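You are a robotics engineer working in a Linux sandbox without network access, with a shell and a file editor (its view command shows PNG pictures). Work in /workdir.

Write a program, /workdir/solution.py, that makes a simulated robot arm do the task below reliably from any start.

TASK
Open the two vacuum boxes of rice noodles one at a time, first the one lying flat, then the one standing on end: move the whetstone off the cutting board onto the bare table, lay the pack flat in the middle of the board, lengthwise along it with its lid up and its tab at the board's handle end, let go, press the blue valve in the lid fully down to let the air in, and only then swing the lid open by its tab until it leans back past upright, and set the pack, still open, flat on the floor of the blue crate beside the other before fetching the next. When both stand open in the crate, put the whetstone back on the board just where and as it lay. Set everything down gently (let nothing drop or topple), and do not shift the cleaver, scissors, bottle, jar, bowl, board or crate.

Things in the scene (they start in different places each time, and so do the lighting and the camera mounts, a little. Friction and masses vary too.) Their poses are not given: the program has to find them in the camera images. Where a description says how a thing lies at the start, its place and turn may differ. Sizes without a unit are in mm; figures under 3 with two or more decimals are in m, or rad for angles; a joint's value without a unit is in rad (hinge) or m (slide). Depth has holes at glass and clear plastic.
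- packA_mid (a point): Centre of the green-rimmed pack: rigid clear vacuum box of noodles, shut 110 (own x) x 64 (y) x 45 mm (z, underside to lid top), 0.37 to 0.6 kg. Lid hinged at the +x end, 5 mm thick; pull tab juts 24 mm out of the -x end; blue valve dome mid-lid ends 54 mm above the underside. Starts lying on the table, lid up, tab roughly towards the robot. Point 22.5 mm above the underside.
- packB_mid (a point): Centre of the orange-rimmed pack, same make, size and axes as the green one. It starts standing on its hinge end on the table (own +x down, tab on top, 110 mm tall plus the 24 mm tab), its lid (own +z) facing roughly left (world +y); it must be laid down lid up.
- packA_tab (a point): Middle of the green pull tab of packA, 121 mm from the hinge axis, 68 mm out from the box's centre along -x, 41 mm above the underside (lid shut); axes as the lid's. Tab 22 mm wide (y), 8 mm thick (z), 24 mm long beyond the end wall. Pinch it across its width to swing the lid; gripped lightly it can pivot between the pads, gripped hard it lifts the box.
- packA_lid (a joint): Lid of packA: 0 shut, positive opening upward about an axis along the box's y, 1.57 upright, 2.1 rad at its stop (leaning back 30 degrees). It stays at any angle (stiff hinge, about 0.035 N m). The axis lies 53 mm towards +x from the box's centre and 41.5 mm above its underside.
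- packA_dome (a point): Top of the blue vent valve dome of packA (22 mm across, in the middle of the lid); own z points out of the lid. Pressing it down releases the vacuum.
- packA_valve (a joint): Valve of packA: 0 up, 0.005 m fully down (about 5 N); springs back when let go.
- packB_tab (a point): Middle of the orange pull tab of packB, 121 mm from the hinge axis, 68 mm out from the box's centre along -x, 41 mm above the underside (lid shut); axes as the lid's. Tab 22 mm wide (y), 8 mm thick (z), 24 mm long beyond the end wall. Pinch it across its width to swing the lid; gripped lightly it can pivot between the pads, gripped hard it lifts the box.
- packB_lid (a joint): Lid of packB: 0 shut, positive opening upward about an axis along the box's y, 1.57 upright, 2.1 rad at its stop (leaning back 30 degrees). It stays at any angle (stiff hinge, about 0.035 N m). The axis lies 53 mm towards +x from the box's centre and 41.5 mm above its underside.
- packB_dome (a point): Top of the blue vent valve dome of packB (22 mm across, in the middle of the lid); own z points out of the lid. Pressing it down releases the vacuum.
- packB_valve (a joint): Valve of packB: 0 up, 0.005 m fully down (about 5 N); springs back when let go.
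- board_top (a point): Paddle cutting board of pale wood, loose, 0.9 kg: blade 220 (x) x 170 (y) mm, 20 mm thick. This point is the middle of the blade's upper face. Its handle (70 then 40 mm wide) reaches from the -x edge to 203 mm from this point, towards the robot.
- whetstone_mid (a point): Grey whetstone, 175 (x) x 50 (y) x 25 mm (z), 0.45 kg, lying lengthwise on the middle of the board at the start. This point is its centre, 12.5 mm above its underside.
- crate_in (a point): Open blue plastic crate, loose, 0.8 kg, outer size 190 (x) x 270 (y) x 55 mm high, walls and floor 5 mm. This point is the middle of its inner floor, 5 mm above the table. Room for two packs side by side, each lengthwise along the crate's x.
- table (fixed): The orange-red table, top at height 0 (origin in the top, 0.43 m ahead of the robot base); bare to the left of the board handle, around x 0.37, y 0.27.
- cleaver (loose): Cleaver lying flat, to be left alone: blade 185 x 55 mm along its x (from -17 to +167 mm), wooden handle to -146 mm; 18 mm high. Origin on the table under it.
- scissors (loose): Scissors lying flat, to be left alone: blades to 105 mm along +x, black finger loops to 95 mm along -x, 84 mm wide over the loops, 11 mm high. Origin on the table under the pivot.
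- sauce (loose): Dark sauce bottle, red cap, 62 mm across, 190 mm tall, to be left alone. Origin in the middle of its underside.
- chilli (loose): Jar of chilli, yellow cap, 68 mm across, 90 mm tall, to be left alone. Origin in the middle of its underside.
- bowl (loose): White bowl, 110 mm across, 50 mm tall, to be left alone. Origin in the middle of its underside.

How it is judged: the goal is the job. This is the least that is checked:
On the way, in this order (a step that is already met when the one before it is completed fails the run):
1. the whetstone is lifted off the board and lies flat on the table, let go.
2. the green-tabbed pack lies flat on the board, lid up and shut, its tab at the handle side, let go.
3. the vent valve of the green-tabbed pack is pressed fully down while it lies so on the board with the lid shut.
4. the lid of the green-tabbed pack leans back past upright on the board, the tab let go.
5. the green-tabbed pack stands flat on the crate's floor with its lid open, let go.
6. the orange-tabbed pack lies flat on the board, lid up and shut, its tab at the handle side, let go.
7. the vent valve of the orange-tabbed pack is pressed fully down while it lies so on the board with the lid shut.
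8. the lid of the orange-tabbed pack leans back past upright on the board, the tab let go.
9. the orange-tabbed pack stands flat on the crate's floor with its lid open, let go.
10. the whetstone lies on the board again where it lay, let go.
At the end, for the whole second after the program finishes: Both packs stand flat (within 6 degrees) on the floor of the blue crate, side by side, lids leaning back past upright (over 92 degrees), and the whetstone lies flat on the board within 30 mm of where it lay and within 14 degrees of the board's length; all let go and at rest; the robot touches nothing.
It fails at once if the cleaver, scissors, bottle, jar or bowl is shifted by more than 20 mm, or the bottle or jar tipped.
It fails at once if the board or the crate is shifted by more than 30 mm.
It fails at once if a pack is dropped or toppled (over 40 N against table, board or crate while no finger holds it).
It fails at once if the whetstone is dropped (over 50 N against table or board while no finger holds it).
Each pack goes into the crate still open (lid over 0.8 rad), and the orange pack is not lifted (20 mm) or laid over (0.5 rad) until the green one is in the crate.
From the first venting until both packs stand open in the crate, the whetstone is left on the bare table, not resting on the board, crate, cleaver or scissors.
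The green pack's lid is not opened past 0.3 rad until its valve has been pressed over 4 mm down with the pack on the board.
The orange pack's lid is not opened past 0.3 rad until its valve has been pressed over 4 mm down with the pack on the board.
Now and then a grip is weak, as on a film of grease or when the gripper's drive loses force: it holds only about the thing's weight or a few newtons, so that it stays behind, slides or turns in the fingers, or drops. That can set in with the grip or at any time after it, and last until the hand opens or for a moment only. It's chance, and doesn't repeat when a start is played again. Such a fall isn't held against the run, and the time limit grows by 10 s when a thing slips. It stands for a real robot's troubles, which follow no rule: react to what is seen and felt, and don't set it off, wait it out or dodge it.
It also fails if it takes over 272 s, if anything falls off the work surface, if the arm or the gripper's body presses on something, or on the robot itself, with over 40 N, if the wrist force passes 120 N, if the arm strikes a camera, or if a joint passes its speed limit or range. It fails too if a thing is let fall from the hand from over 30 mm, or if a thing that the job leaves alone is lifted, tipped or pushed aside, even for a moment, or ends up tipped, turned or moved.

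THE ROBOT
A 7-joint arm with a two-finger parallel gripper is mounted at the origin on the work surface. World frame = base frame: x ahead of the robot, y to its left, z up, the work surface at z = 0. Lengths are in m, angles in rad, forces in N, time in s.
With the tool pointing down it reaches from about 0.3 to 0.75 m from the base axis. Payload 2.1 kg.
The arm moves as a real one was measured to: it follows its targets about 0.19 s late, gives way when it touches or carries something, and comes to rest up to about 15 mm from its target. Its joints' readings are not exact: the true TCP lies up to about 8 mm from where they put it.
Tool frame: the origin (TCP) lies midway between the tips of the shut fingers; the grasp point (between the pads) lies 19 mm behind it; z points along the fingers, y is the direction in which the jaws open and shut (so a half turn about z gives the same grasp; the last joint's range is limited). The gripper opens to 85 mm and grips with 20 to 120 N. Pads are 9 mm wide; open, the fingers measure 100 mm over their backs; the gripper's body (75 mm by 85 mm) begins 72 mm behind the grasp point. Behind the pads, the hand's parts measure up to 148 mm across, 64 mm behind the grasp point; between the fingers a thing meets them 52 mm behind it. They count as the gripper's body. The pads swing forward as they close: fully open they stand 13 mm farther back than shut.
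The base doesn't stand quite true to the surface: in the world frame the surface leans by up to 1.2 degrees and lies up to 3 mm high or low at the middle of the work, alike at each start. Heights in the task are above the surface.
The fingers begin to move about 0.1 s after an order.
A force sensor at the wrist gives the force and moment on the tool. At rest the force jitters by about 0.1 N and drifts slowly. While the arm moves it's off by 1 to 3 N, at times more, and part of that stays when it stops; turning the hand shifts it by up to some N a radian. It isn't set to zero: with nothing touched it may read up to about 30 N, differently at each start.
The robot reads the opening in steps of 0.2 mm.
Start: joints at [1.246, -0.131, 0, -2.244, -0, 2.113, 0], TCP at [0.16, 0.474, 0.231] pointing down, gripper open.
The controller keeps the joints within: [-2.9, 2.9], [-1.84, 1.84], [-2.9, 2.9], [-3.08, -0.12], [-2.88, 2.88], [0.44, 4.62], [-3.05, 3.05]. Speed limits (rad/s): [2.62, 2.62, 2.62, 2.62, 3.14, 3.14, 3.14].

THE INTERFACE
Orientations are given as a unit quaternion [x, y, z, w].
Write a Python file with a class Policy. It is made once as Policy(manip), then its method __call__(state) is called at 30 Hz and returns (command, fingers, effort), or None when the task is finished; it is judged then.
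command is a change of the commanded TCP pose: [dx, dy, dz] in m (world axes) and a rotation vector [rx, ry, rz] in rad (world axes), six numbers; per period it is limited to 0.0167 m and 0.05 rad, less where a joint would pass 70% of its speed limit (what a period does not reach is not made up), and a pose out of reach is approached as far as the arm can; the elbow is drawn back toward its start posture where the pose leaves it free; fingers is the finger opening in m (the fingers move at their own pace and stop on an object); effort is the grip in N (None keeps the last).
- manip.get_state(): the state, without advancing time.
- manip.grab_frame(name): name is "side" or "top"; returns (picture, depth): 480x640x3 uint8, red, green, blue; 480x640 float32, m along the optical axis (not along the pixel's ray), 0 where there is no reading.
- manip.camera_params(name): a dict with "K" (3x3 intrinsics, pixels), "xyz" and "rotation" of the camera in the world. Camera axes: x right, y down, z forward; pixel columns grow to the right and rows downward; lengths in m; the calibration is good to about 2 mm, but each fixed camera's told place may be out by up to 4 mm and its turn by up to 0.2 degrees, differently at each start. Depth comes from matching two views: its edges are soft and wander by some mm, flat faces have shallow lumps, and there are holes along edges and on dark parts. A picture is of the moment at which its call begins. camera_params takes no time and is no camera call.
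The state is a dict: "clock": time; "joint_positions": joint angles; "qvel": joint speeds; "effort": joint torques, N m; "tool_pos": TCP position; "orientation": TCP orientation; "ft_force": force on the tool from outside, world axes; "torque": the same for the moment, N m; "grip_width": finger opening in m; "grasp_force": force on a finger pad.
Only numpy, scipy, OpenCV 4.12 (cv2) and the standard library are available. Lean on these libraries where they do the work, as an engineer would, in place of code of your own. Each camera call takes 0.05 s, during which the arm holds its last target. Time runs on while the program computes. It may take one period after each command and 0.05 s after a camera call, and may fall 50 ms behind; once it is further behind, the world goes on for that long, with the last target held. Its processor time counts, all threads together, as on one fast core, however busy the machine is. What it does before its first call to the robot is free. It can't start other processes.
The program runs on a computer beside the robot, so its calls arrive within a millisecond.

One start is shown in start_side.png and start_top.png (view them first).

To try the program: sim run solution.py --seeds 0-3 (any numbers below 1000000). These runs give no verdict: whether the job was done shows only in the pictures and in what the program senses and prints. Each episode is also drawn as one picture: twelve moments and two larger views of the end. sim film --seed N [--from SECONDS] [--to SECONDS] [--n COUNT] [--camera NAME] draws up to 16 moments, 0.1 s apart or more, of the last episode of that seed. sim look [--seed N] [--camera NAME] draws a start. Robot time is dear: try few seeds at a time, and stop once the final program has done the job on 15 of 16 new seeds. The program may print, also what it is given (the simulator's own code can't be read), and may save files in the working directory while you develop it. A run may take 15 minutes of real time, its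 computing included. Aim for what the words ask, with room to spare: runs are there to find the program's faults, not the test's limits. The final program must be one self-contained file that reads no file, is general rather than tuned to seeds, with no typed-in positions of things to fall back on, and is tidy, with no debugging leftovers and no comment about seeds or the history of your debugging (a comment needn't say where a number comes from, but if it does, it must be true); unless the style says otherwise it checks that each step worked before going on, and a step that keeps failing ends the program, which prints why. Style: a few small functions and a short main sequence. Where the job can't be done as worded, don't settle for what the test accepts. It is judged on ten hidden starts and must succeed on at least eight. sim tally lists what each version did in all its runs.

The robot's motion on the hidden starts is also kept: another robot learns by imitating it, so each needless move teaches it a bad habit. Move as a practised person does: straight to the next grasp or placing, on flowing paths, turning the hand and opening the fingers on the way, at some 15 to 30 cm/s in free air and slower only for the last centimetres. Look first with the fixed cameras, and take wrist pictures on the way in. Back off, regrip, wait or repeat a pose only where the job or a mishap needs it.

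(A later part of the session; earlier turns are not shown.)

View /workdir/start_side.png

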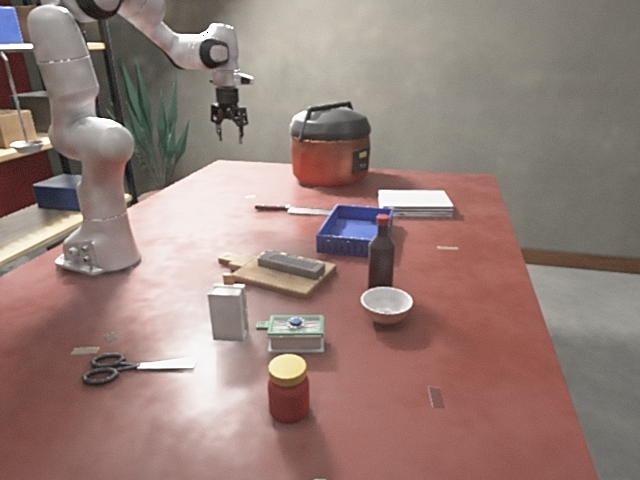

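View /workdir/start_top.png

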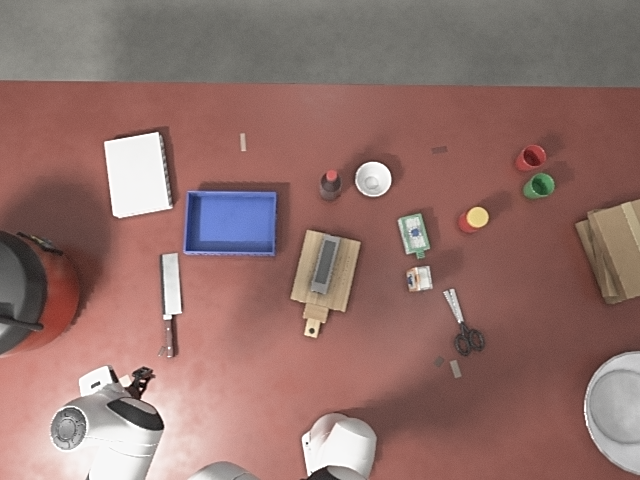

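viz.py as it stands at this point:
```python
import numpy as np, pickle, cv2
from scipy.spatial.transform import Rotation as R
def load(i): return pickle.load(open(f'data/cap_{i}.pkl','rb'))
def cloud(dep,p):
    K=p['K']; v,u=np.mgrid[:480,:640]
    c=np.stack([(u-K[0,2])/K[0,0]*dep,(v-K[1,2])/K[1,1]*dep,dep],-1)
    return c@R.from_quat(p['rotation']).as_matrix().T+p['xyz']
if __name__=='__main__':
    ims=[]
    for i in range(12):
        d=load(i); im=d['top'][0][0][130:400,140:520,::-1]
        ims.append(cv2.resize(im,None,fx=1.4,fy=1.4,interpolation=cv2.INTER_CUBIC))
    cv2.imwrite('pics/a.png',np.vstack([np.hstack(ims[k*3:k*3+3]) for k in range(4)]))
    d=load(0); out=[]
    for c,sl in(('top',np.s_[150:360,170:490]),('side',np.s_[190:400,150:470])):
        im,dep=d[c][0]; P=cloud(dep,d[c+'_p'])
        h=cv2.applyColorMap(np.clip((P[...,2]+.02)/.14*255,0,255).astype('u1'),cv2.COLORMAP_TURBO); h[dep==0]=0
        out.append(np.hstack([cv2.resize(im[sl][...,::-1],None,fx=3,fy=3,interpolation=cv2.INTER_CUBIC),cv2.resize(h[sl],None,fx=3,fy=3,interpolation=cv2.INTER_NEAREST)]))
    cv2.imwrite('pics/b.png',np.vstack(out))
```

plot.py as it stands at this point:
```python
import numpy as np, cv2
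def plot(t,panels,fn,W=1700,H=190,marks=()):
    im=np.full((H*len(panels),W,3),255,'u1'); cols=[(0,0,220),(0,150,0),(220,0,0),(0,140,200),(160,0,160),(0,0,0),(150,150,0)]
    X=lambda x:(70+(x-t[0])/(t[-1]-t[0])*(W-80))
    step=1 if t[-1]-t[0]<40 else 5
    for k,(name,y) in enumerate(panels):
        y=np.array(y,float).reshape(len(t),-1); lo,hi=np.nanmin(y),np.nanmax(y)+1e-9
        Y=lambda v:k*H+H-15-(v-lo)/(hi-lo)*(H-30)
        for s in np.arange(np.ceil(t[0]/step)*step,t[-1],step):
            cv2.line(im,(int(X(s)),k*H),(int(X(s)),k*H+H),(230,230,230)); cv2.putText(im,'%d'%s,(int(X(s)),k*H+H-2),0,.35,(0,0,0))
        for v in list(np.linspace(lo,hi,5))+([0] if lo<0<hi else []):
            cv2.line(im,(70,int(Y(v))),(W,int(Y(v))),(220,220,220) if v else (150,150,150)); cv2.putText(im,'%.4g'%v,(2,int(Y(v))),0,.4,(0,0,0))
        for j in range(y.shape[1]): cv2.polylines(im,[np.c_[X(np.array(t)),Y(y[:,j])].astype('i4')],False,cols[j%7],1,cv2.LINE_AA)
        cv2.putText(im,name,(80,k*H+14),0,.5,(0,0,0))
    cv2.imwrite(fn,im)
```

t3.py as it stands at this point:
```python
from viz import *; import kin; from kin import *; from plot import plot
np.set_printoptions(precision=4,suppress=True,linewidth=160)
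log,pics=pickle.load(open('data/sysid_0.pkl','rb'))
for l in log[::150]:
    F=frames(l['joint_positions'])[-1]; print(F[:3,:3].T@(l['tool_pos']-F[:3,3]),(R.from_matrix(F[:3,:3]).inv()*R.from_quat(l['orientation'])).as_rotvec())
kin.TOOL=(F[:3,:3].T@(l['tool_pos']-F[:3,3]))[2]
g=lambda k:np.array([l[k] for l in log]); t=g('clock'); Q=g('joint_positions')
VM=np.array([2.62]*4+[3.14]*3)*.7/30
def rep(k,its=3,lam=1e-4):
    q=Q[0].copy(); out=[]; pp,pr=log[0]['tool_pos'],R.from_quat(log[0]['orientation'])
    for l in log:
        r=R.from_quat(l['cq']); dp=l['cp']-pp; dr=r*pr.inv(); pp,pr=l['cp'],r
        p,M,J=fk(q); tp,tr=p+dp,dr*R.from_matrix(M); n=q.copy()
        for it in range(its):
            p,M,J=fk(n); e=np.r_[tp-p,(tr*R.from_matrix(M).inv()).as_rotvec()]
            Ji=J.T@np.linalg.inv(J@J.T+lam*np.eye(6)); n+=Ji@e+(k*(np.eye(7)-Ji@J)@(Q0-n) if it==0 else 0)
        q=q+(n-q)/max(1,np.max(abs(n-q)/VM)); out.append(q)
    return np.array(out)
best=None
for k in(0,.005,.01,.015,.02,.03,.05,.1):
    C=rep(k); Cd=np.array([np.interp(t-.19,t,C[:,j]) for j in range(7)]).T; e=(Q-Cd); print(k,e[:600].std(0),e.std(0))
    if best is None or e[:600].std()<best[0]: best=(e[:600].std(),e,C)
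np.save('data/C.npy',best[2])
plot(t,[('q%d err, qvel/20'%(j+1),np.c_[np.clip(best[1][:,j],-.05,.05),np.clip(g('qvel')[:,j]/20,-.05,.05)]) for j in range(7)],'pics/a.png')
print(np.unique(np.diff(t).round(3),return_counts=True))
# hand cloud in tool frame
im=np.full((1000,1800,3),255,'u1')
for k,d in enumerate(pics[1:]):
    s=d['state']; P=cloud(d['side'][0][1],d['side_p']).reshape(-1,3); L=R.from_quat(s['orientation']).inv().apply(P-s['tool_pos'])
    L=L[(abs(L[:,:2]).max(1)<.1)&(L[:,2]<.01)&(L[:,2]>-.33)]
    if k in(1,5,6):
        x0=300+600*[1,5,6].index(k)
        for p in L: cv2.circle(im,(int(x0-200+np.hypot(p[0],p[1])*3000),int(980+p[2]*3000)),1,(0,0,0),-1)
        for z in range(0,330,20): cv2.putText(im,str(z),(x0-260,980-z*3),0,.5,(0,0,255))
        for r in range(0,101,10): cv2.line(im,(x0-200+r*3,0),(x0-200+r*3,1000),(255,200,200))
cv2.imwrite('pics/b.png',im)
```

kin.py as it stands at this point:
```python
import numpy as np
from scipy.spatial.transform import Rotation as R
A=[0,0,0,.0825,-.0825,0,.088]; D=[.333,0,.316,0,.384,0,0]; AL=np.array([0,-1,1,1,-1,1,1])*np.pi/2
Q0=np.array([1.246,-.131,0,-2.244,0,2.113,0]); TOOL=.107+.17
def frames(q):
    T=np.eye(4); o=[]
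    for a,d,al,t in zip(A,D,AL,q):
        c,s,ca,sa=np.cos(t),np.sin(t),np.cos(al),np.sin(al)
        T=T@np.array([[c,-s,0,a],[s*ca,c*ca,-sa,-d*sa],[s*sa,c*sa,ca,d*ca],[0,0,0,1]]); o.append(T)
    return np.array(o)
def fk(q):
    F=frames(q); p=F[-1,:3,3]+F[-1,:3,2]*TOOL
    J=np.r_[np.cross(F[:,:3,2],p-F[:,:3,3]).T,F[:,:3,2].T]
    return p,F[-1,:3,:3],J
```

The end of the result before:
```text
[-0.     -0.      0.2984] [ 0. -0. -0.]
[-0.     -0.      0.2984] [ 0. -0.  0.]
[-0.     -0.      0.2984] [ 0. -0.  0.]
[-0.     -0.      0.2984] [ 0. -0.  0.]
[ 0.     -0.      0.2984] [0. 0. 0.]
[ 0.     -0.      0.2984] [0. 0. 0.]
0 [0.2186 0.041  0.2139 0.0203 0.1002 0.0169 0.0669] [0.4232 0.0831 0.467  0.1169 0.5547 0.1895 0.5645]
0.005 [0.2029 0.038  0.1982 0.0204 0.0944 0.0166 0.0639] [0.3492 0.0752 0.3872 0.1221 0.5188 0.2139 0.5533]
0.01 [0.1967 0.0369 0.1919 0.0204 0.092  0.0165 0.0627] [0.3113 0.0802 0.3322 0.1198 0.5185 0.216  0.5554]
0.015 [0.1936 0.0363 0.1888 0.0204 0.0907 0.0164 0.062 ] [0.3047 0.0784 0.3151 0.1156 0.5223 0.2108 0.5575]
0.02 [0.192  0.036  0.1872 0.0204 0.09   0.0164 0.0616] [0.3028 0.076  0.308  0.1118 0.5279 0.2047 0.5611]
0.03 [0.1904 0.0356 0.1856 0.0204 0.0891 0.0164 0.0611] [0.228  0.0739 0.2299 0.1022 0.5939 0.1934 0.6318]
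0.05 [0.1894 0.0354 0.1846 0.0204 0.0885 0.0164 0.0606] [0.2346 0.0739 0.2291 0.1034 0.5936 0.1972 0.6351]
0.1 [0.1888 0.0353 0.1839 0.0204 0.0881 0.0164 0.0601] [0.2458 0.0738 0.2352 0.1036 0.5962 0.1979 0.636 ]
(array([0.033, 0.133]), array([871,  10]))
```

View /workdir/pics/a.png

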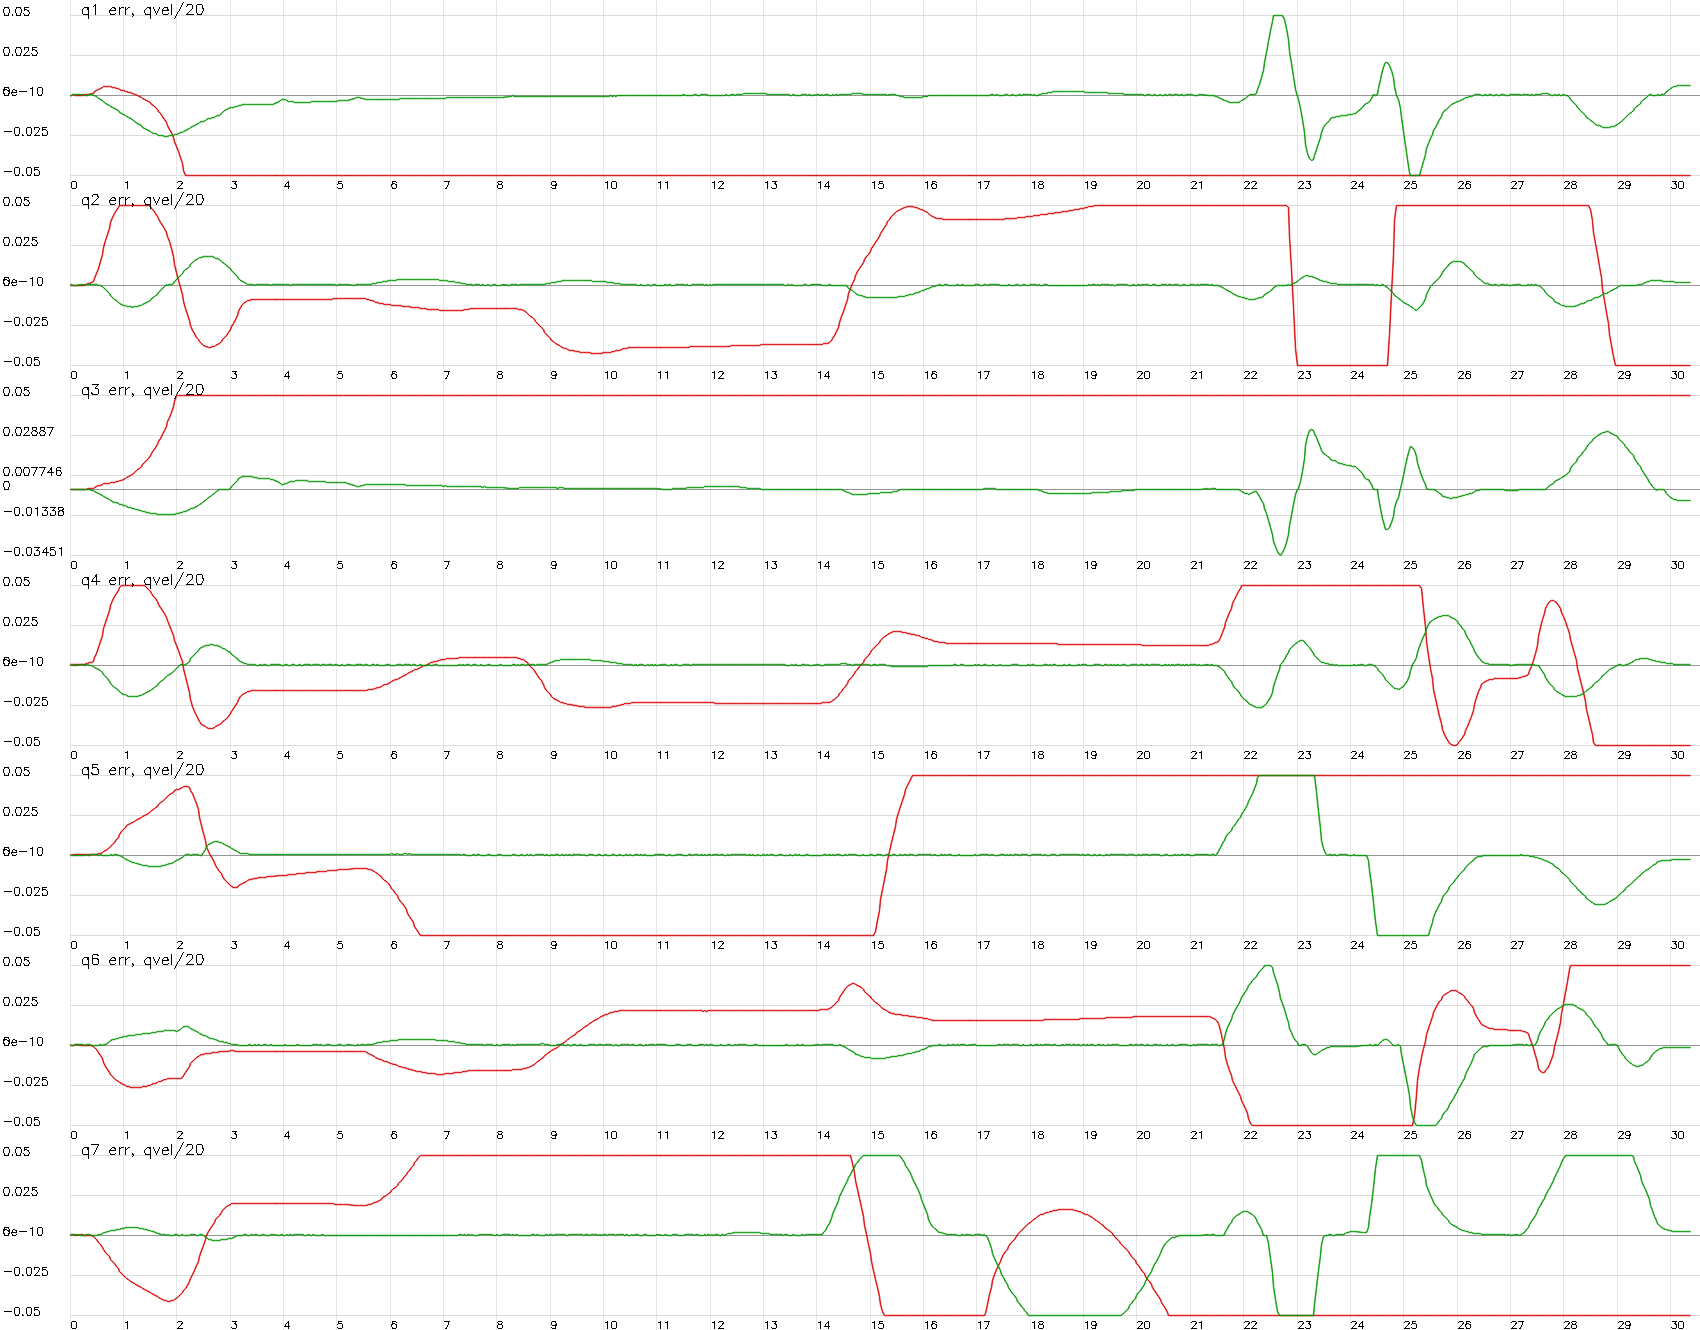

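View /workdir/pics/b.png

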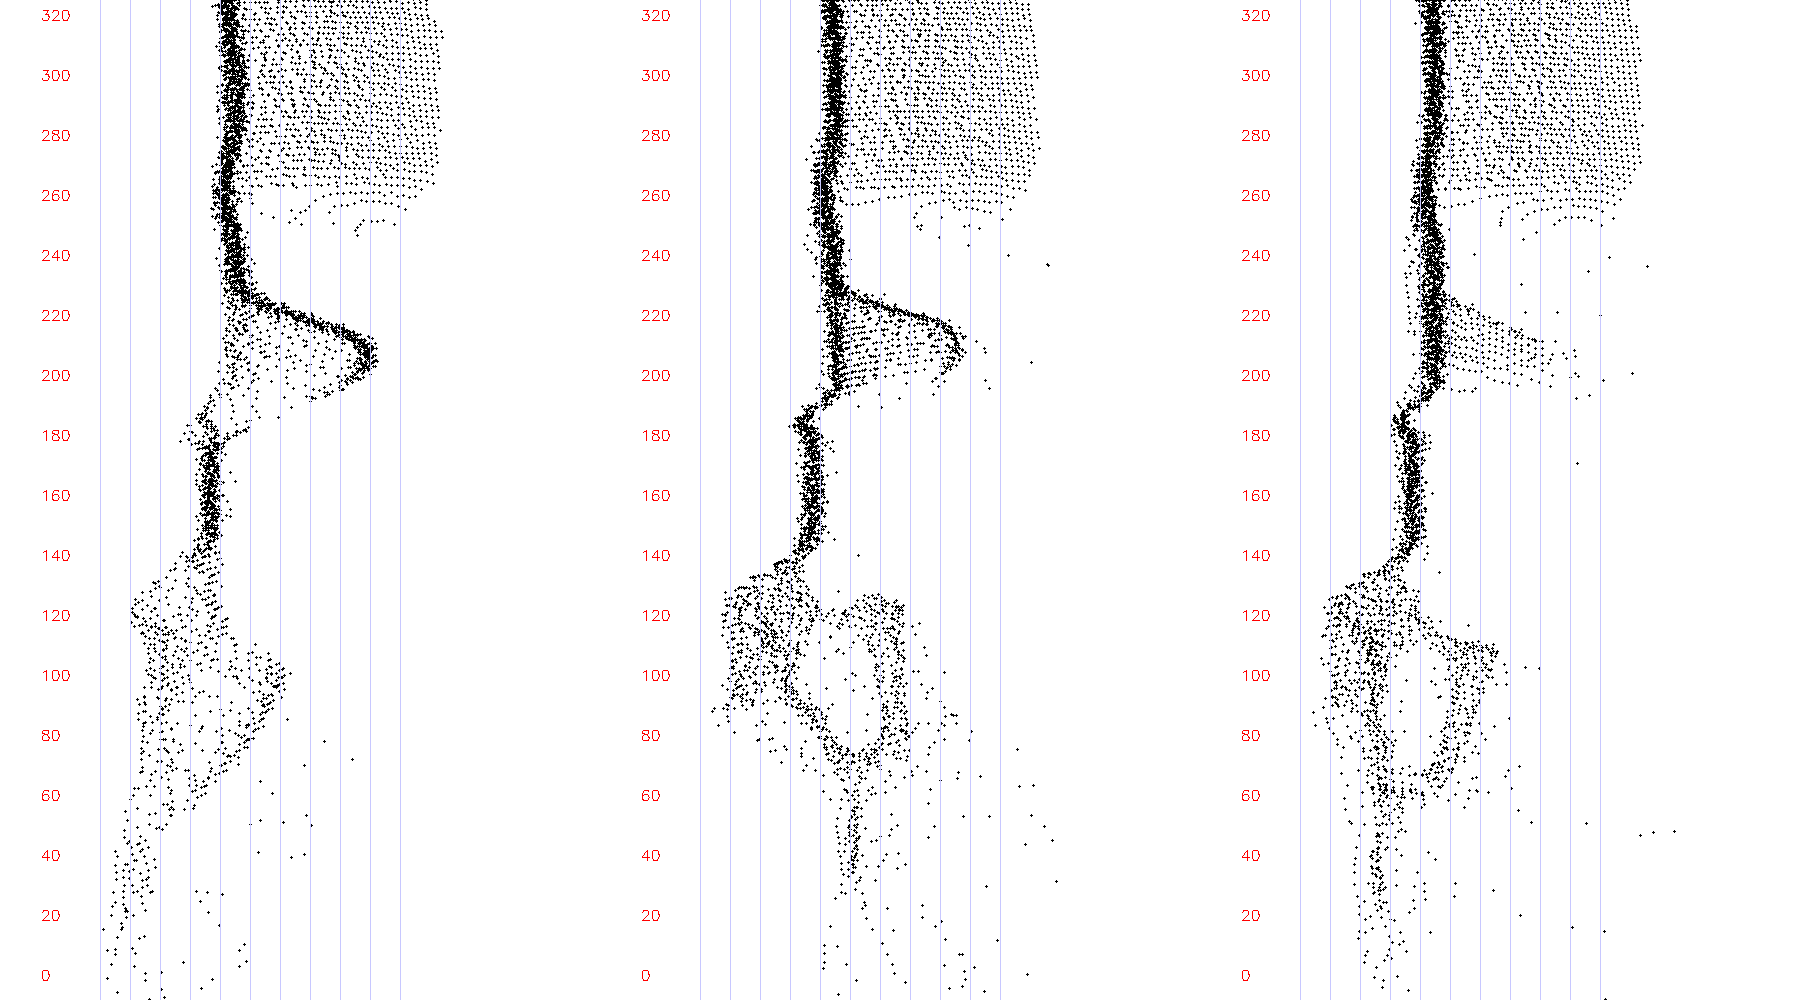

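```bash
cd /workdir; sed -i 's/TOOL=.107+.17/TOOL=.2984/' kin.py; cat > t3.py <<'E'
from viz import *; import kin; from kin import *; from plot import plot
from scipy.optimize import least_squares
np.set_printoptions(precision=4,suppress=True,linewidth=160)
log,pics=pickle.load(open('data/sysid_0.pkl','rb'))
g=lambda k:np.array([l[k] for l in log]); t=g('clock'); Q=g('joint_positions')
VM=np.array([2.62]*4+[3.14]*3)*.7/30
def rep(k,its=3,lam=1e-4):
    q=Q[0].copy(); out=[]; pp,pr=log[0]['tool_pos'],R.from_quat(log[0]['orientation'])
    for l in log:
        r=R.from_quat(l['cq']); dp=l['cp']-pp; dr=r*pr.inv(); pp,pr=l['cp'],r
        p,M,J=fk(q); tp,tr=p+dp,dr*R.from_matrix(M); n=q.copy()
        for it in range(its):
            p,M,J=fk(n); e=np.r_[tp-p,(tr*R.from_matrix(M).inv()).as_rotvec()]
            Ji=J.T@np.linalg.inv(J@J.T+lam*np.eye(6)); n+=Ji@e+((np.eye(7)-Ji@J)@(k*(Q0-n)) if it==0 else 0)
        q=q+(n-q)/max(1,np.max(abs(n-q)/VM)); out.append(q)
    return np.array(out)
best=None
for w in([0,0,1,0,0,0,0],[0,0,1,0,1,0,0],[0,1,1,1,1,1,0]):
  for k in(.02,.033,.05,.07,.1):
    C=rep(k*np.array(w)); Cd=np.array([np.interp(t-.19,t,C[:,j]) for j in range(7)]).T; e=(Q-Cd); print(w,k,e[:600].std(0),e.std(0))
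    if best is None or e[:600].std()<best[0]: best=(e[:600].std(),e,C)
np.save('data/C.npy',best[2])
plot(t,[('q%d err, qvel/20'%(j+1),np.c_[np.clip(best[1][:,j],-.05,.05),np.clip(g('qvel')[:,j]/20,-.05,.05)]) for j in range(7)],'pics/a.png')
for d in pics:
    s=d['state']; o=[]
    P=cloud(d['side'][0][1],d['side_p']).reshape(-1,3); r=R.from_quat(s['orientation']); L=r.inv().apply(P-s['tool_pos'])
    for z0,z1,rad in((.148,.174,.0375),(.235,.25,.044)):
        M=L[(np.hypot(L[:,0],L[:,1])<rad+.015)&(L[:,2]<-z0)&(L[:,2]>-z1)][:,:2]
        f=least_squares(lambda c:np.linalg.norm(M-c,axis=1)-rad,[0,0],loss='soft_l1',f_scale=.001)
        f2=least_squares(lambda c:np.linalg.norm(M-c[:2],axis=1)-c[2],[0,0,rad],loss='soft_l1',f_scale=.001)
        o+=[len(M),(r.apply([*f.x,0])*1e3).round(1),(f2.x[2]*1e3).round(1)]
    print(*o)
E
python3 t3.py
```

View /workdir/pics/a.png

```text
[0, 0, 1, 0, 0, 0, 0] 0.02 [0.0112 0.0226 0.0109 0.0201 0.014  0.0149 0.0313] [0.0553 0.0282 0.0574 0.0321 0.0349 0.0336 0.055 ]
[0, 0, 1, 0, 0, 0, 0] 0.033 [0.029  0.0229 0.0283 0.0201 0.0116 0.015  0.0311] [0.0627 0.0312 0.0561 0.0327 0.0453 0.037  0.0629]
[0, 0, 1, 0, 0, 0, 0] 0.05 [0.0538 0.0231 0.0529 0.0201 0.0113 0.0151 0.031 ] [0.0925 0.0342 0.0809 0.0333 0.0567 0.0415 0.0712]
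[0, 0, 1, 0, 0, 0, 0] 0.07 [0.0703 0.0232 0.0692 0.0201 0.0117 0.0152 0.031 ] [0.1212 0.0364 0.1071 0.0339 0.0658 0.0457 0.0781]
[0, 0, 1, 0, 0, 0, 0] 0.1 [0.0838 0.0234 0.0825 0.0201 0.0128 0.0153 0.0312] [0.1497 0.0382 0.1337 0.0346 0.0749 0.05   0.0852]
[0, 0, 1, 0, 1, 0, 0] 0.02 [0.0098 0.0227 0.0087 0.0201 0.0135 0.015  0.0312] [0.0273 0.0253 0.0277 0.0257 0.0261 0.0199 0.0405]
[0, 0, 1, 0, 1, 0, 0] 0.033 [0.0319 0.0229 0.031  0.0201 0.0114 0.0151 0.0309] [0.0378 0.0259 0.0364 0.0259 0.0287 0.0219 0.042 ]
[0, 0, 1, 0, 1, 0, 0] 0.05 [0.0569 0.0231 0.0557 0.0201 0.0113 0.0151 0.0309] [0.0725 0.0273 0.0733 0.0279 0.0342 0.0269 0.0455]
[0, 0, 1, 0, 1, 0, 0] 0.07 [0.0731 0.0233 0.0719 0.0201 0.0121 0.0152 0.031 ] [0.0995 0.0286 0.1019 0.03   0.0399 0.0311 0.0498]
[0, 0, 1, 0, 1, 0, 0] 0.1 [0.0862 0.0234 0.0848 0.0201 0.0135 0.0153 0.0313] [0.1233 0.03   0.1275 0.0328 0.0494 0.0355 0.0564]
[0, 1, 1, 1, 1, 1, 0] 0.02 [0.0099 0.0227 0.0088 0.0201 0.0134 0.015  0.0312] [0.0198 0.0255 0.0186 0.0255 0.0255 0.0201 0.0404]
[0, 1, 1, 1, 1, 1, 0] 0.033 [0.0321 0.0229 0.0311 0.0201 0.0113 0.0151 0.0309] [0.0482 0.0267 0.047  0.0265 0.029  0.0242 0.0425]
[0, 1, 1, 1, 1, 1, 0] 0.05 [0.057  0.0232 0.0559 0.0201 0.0113 0.0151 0.0309] [0.0892 0.0286 0.0906 0.0293 0.0347 0.031  0.0465]
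[0, 1, 1, 1, 1, 1, 0] 0.07 [0.0733 0.0233 0.072  0.0201 0.0121 0.0152 0.031 ] [0.1196 0.0302 0.1229 0.032  0.0398 0.0362 0.0512]
[0, 1, 1, 1, 1, 1, 0] 0.1 [0.0863 0.0234 0.0849 0.0201 0.0135 0.0153 0.0312] [0.1477 0.0318 0.1527 0.0342 0.0458 0.0401 0.0577]
167 [ 5.8 -2.2  0. ] 34.5 121 [ 0.1 -2.4  0. ] 39.7
331 [ 0.5  1.5 -0. ] 34.7 272 [ 2.1  0.5 -0. ] 44.0
330 [-1.2  0.1  0. ] 35.6 273 [ 2.1 -0.3 -0. ] 41.8
294 [-0.6  1.4 -0. ] 33.2 256 [-0.8 -2.   0. ] 37.3
318 [ 0.4 -0.5  0. ] 35.9 266 [ 0.4 -0.7  0. ] 44.4
297 [1.4 0.1 0. ] 33.6 246 [ 0.1 -0.2  0. ] 45.0
348 [-1.8 -1.2  0. ] 35.7 264 [ 1.7  0.4 -0. ] 38.8
353 [-1.6 -1.1  0. ] 34.0 269 [ 2.8  0.9 -0. ] 40.4
343 [-2.9 -0.9 -2.4] 33.6 248 [-3.1  0.7 -2.4] 39.8
571 [2.8 0.7 0.1] 36.5 482 [2.2 0.9 0.1] 43.0
401 [ 0.6  3.2 -2.6] 34.3 231 [-0.9  2.1 -1.8] 49.5
```

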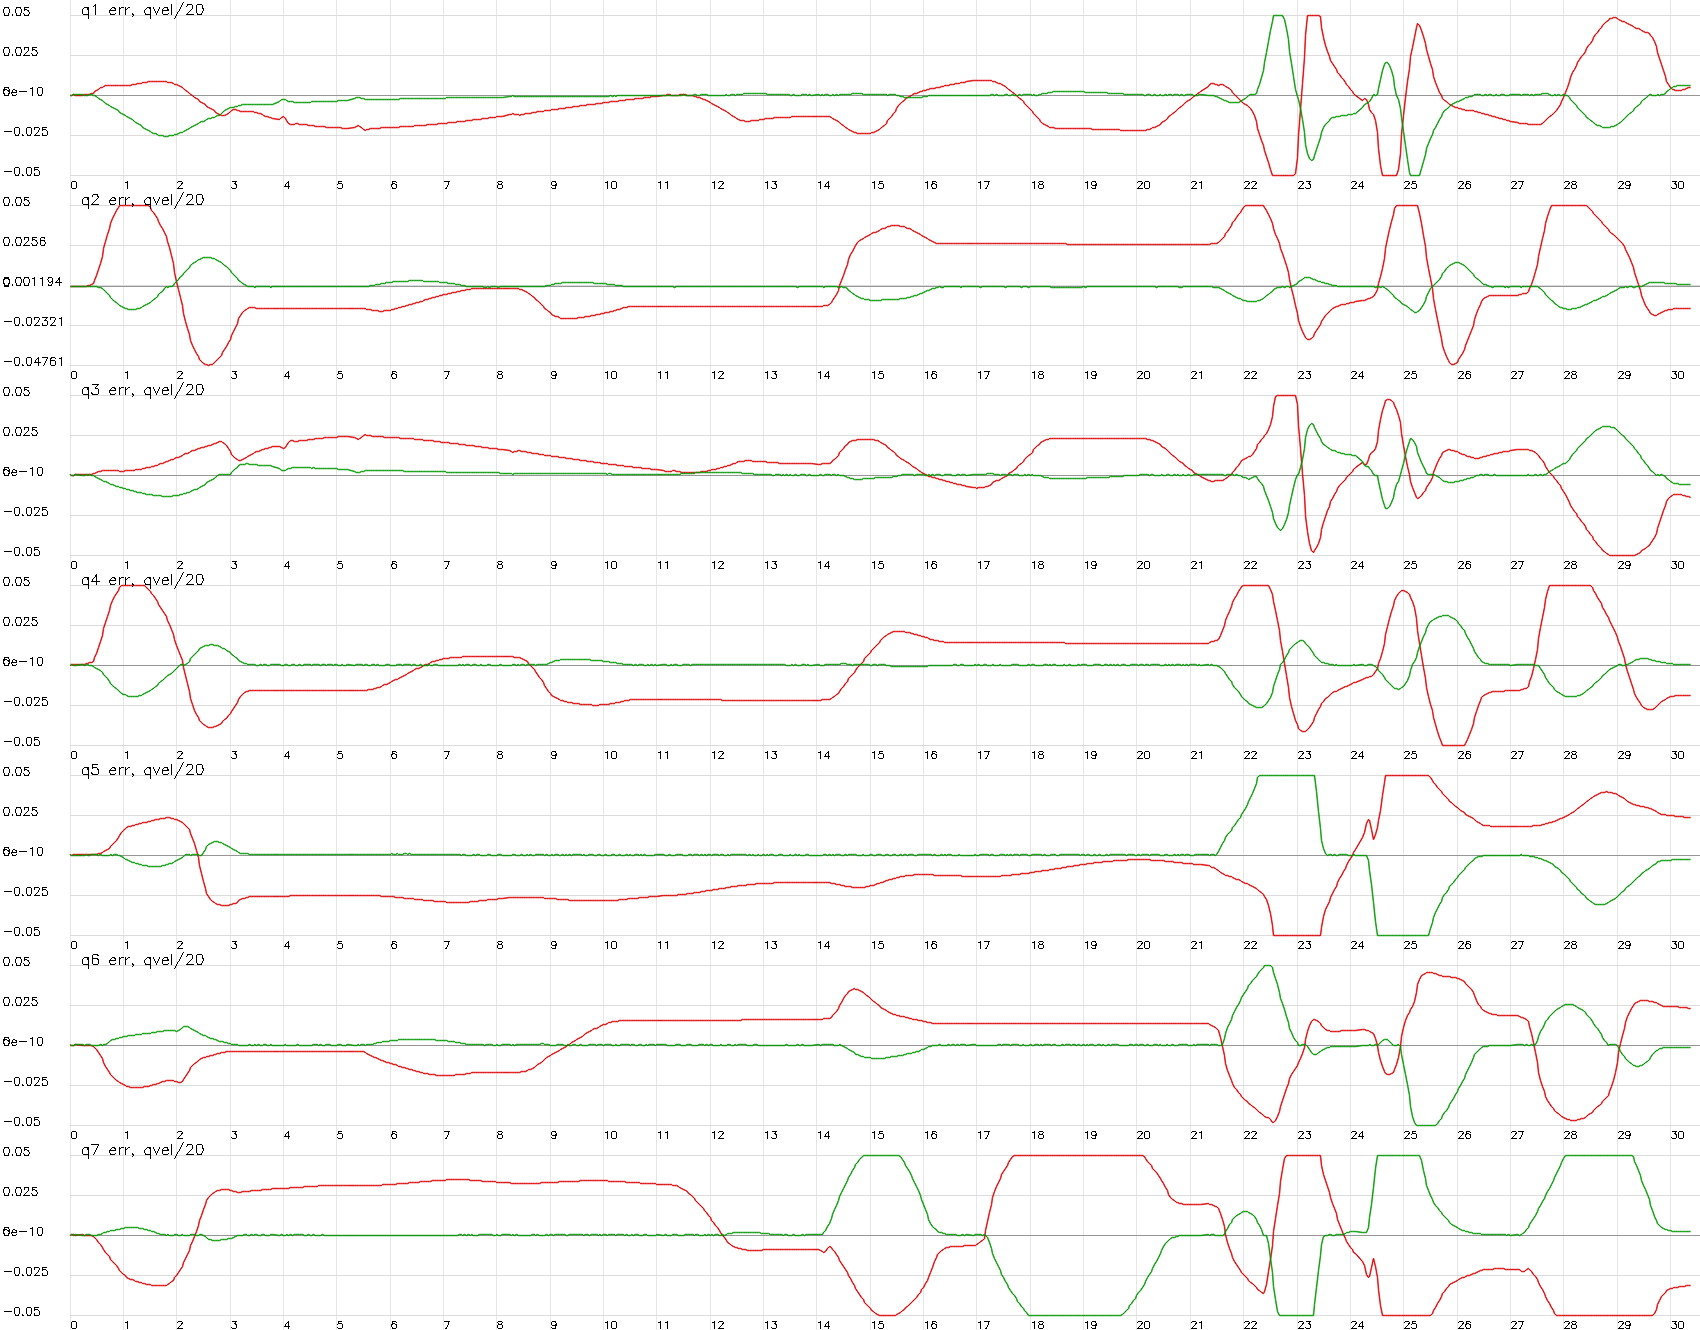

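```bash
cd /workdir; cat > t4.py <<'E'
exec(open('t3.py').read().split('best=None')[0])
from scipy.optimize import minimize
C=rep(.022*np.array([0,1,1,1,1,1,0]))
tt=np.arange(0,t[-1],.01)
def sim(j,x):
    dl,tau,f,t2=np.abs(x); c=C[np.clip(np.searchsorted(t,tt-dl)-1,0,None),j] if 0 else np.interp(tt-dl,t,C[:,j]); q=Q[0,j]; o=[]; v=0
    for u in c:
        e=u-q; v+=((e-max(-f,min(f,e)))/tau-v)*min(1,.01/(t2+.01)); q+=v*.01; o.append(q)
    return np.interp(t,tt,o)
for j in(1,3,4,5,6):
    m=t<21.3 if j!=4 else t<40
    r=minimize(lambda x:np.mean(abs(sim(j,x)-Q[:,j])[m]),[.08,.12,.015,.03],method='Nelder-Mead',options=dict(maxfev=250)); print(j+1,abs(r.x),r.fun)
E
python3 t4.py
```

```text
2 [0.0562 0.2909 0.0121 0.0124] 0.006647757502612294
4 [0.1082 0.1814 0.0168 0.0643] 0.0021628223207190147
5 [0.1246 0.091  0.0276 0.0049] 0.0020671001095111056
6 [0.2367 0.0179 0.0134 0.0125] 0.003222627632839625
7 [0.0949 0.1328 0.0324 0.0974] 0.0056372236516983
/workdir/t4.py:8: RuntimeWarning: overflow encountered in scalar divide
  e=u-q; v+=((e-max(-f,min(f,e)))/tau-v)*min(1,.01/(t2+.01)); q+=v*.01; o.append(q)
/workdir/t4.py:8: RuntimeWarning: invalid value encountered in scalar add
  e=u-q; v+=((e-max(-f,min(f,e)))/tau-v)*min(1,.01/(t2+.01)); q+=v*.01; o.append(q)
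```

```bash
cd /workdir; cat > t5.py <<'E'
exec(open('t3.py').read().split('best=None')[0])
# work in tool space so that null-space mismatch does not matter: cmd - measured = J K^-1 (D qd + f sign qd)
n=np.where(t>21.2)[0][0]
V=g('qvel'); X=g('tool_pos'); O=R.from_quat(g('orientation')); cp=g('cp'); cq=R.from_quat(g('cq'))
from scipy.spatial.transform import Slerp
C=rep(.022*np.array([0,1,1,1,1,1,0]))
Js=np.array([fk(q)[2] for q in Q]); Jf=Js.copy()
for i,q in enumerate(Q):
    F=frames(q); p=F[-1,:3,3]+F[-1,:3,2]*.107; Jf[i,:3]=np.cross(F[:,:3,2],p-F[:,:3,3]).T
Acc=np.gradient(V,t,axis=0)
for dl in(.03,.06,.1):
  Cd=np.array([np.interp(t-dl,t,C[:,j]) for j in range(7)]).T; E=Cd-Q
  for kx in(0,.5,1,2):
    Kq=np.diag([40,30,50,25,35,25,10.]); Kx=np.diag([750]*3+[15]*3)*kx
    tau=np.einsum('nij,nj->ni',Kq+Jf.transpose(0,2,1)@Kx@Jf,E)-np.einsum('nij,nj->ni',Jf.transpose(0,2,1)@np.diag([37]*3+[2]*3)@Jf*kx,V)
    o=[]
    for j in(1,3,5,6):
        m=(abs(V[:,j])>.02)&(t<21.2); Am=np.c_[V[m,j],np.sign(V[m,j]),Acc[m,j],np.ones(m.sum())]
        w=np.linalg.lstsq(Am,tau[m,j],rcond=None)[0]; o+=[w.round(2),((tau[m,j]-Am@w).std()/tau[m,j].std()).round(2)]
    print(dl,kx,*o)
plot(t,[('eff%d'%(j+1),g('effort')[:,j]) for j in range(7)],'pics/a.png')
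E
python3 t5.py
```

```text
0.03 0 [ 7.9   0.44  0.7  -0.23] 0.09 [6.02 0.43 0.7  0.02] 0.06 [ 4.44  0.43  0.94 -0.05] 0.14 [ 1.93  0.21  0.14 -0.07] 0.03
0.03 0.5 [ 8.82  1.3   1.86 -0.81] 0.25 [11.89  0.89  1.21  0.38] 0.09 [ 3.37  0.44 -0.45 -0.04] 0.28 [ 2.42  0.34  0.24 -0.02] 0.06
0.03 1 [ 9.75  2.17  3.02 -1.39] 0.36 [17.77  1.35  1.72  0.74] 0.11 [ 2.31  0.45 -1.84 -0.03] 0.57 [2.92 0.48 0.33 0.03] 0.07
0.03 2 [11.6   3.9   5.34 -2.55] 0.46 [29.51  2.26  2.75  1.47] 0.12 [ 0.18  0.47 -4.61 -0.02] 0.74 [3.91 0.76 0.52 0.12] 0.09
0.06 0 [ 7.13  0.43  0.49 -0.23] 0.1 [5.42 0.42 0.52 0.02] 0.05 [ 3.84  0.42  0.85 -0.05] 0.14 [ 1.64  0.2   0.09 -0.07] 0.04
0.06 0.5 [ 8.07  1.22  1.49 -0.81] 0.21 [10.21  0.87  0.82  0.4 ] 0.07 [ 2.79  0.46 -0.37 -0.04] 0.24 [ 1.92  0.32  0.15 -0.04] 0.04
0.06 1 [ 9.01  2.01  2.48 -1.39] 0.32 [14.99  1.31  1.12  0.79] 0.09 [ 1.73  0.5  -1.58 -0.03] 0.52 [ 2.21  0.44  0.2  -0.01] 0.05
0.06 2 [10.9   3.6   4.48 -2.55] 0.41 [24.57  2.21  1.71  1.55] 0.11 [-0.38  0.58 -4.01  0.  ] 0.71 [2.77 0.68 0.31 0.05] 0.06
0.1 0 [ 6.06  0.42  0.23 -0.23] 0.11 [4.57 0.4  0.32 0.03] 0.05 [ 3.05  0.41  0.75 -0.06] 0.16 [ 1.24  0.2   0.03 -0.07] 0.05
0.1 0.5 [ 6.98  1.12  1.02 -0.81] 0.16 [7.86 0.84 0.36 0.43] 0.06 [ 2.07  0.48 -0.24 -0.04] 0.18 [ 1.24  0.3   0.04 -0.06] 0.03
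0.1 1 [ 7.91  1.81  1.8  -1.39] 0.25 [11.15  1.28  0.4   0.84] 0.08 [ 1.08  0.56 -1.23 -0.01] 0.42 [ 1.24  0.39  0.05 -0.05] 0.01
0.1 2 [ 9.76  3.19  3.37 -2.55] 0.34 [17.73  2.16  0.47  1.65] 0.09 [-0.89  0.71 -3.2   0.03] 0.64 [ 1.23  0.58  0.07 -0.04] 0.03
```

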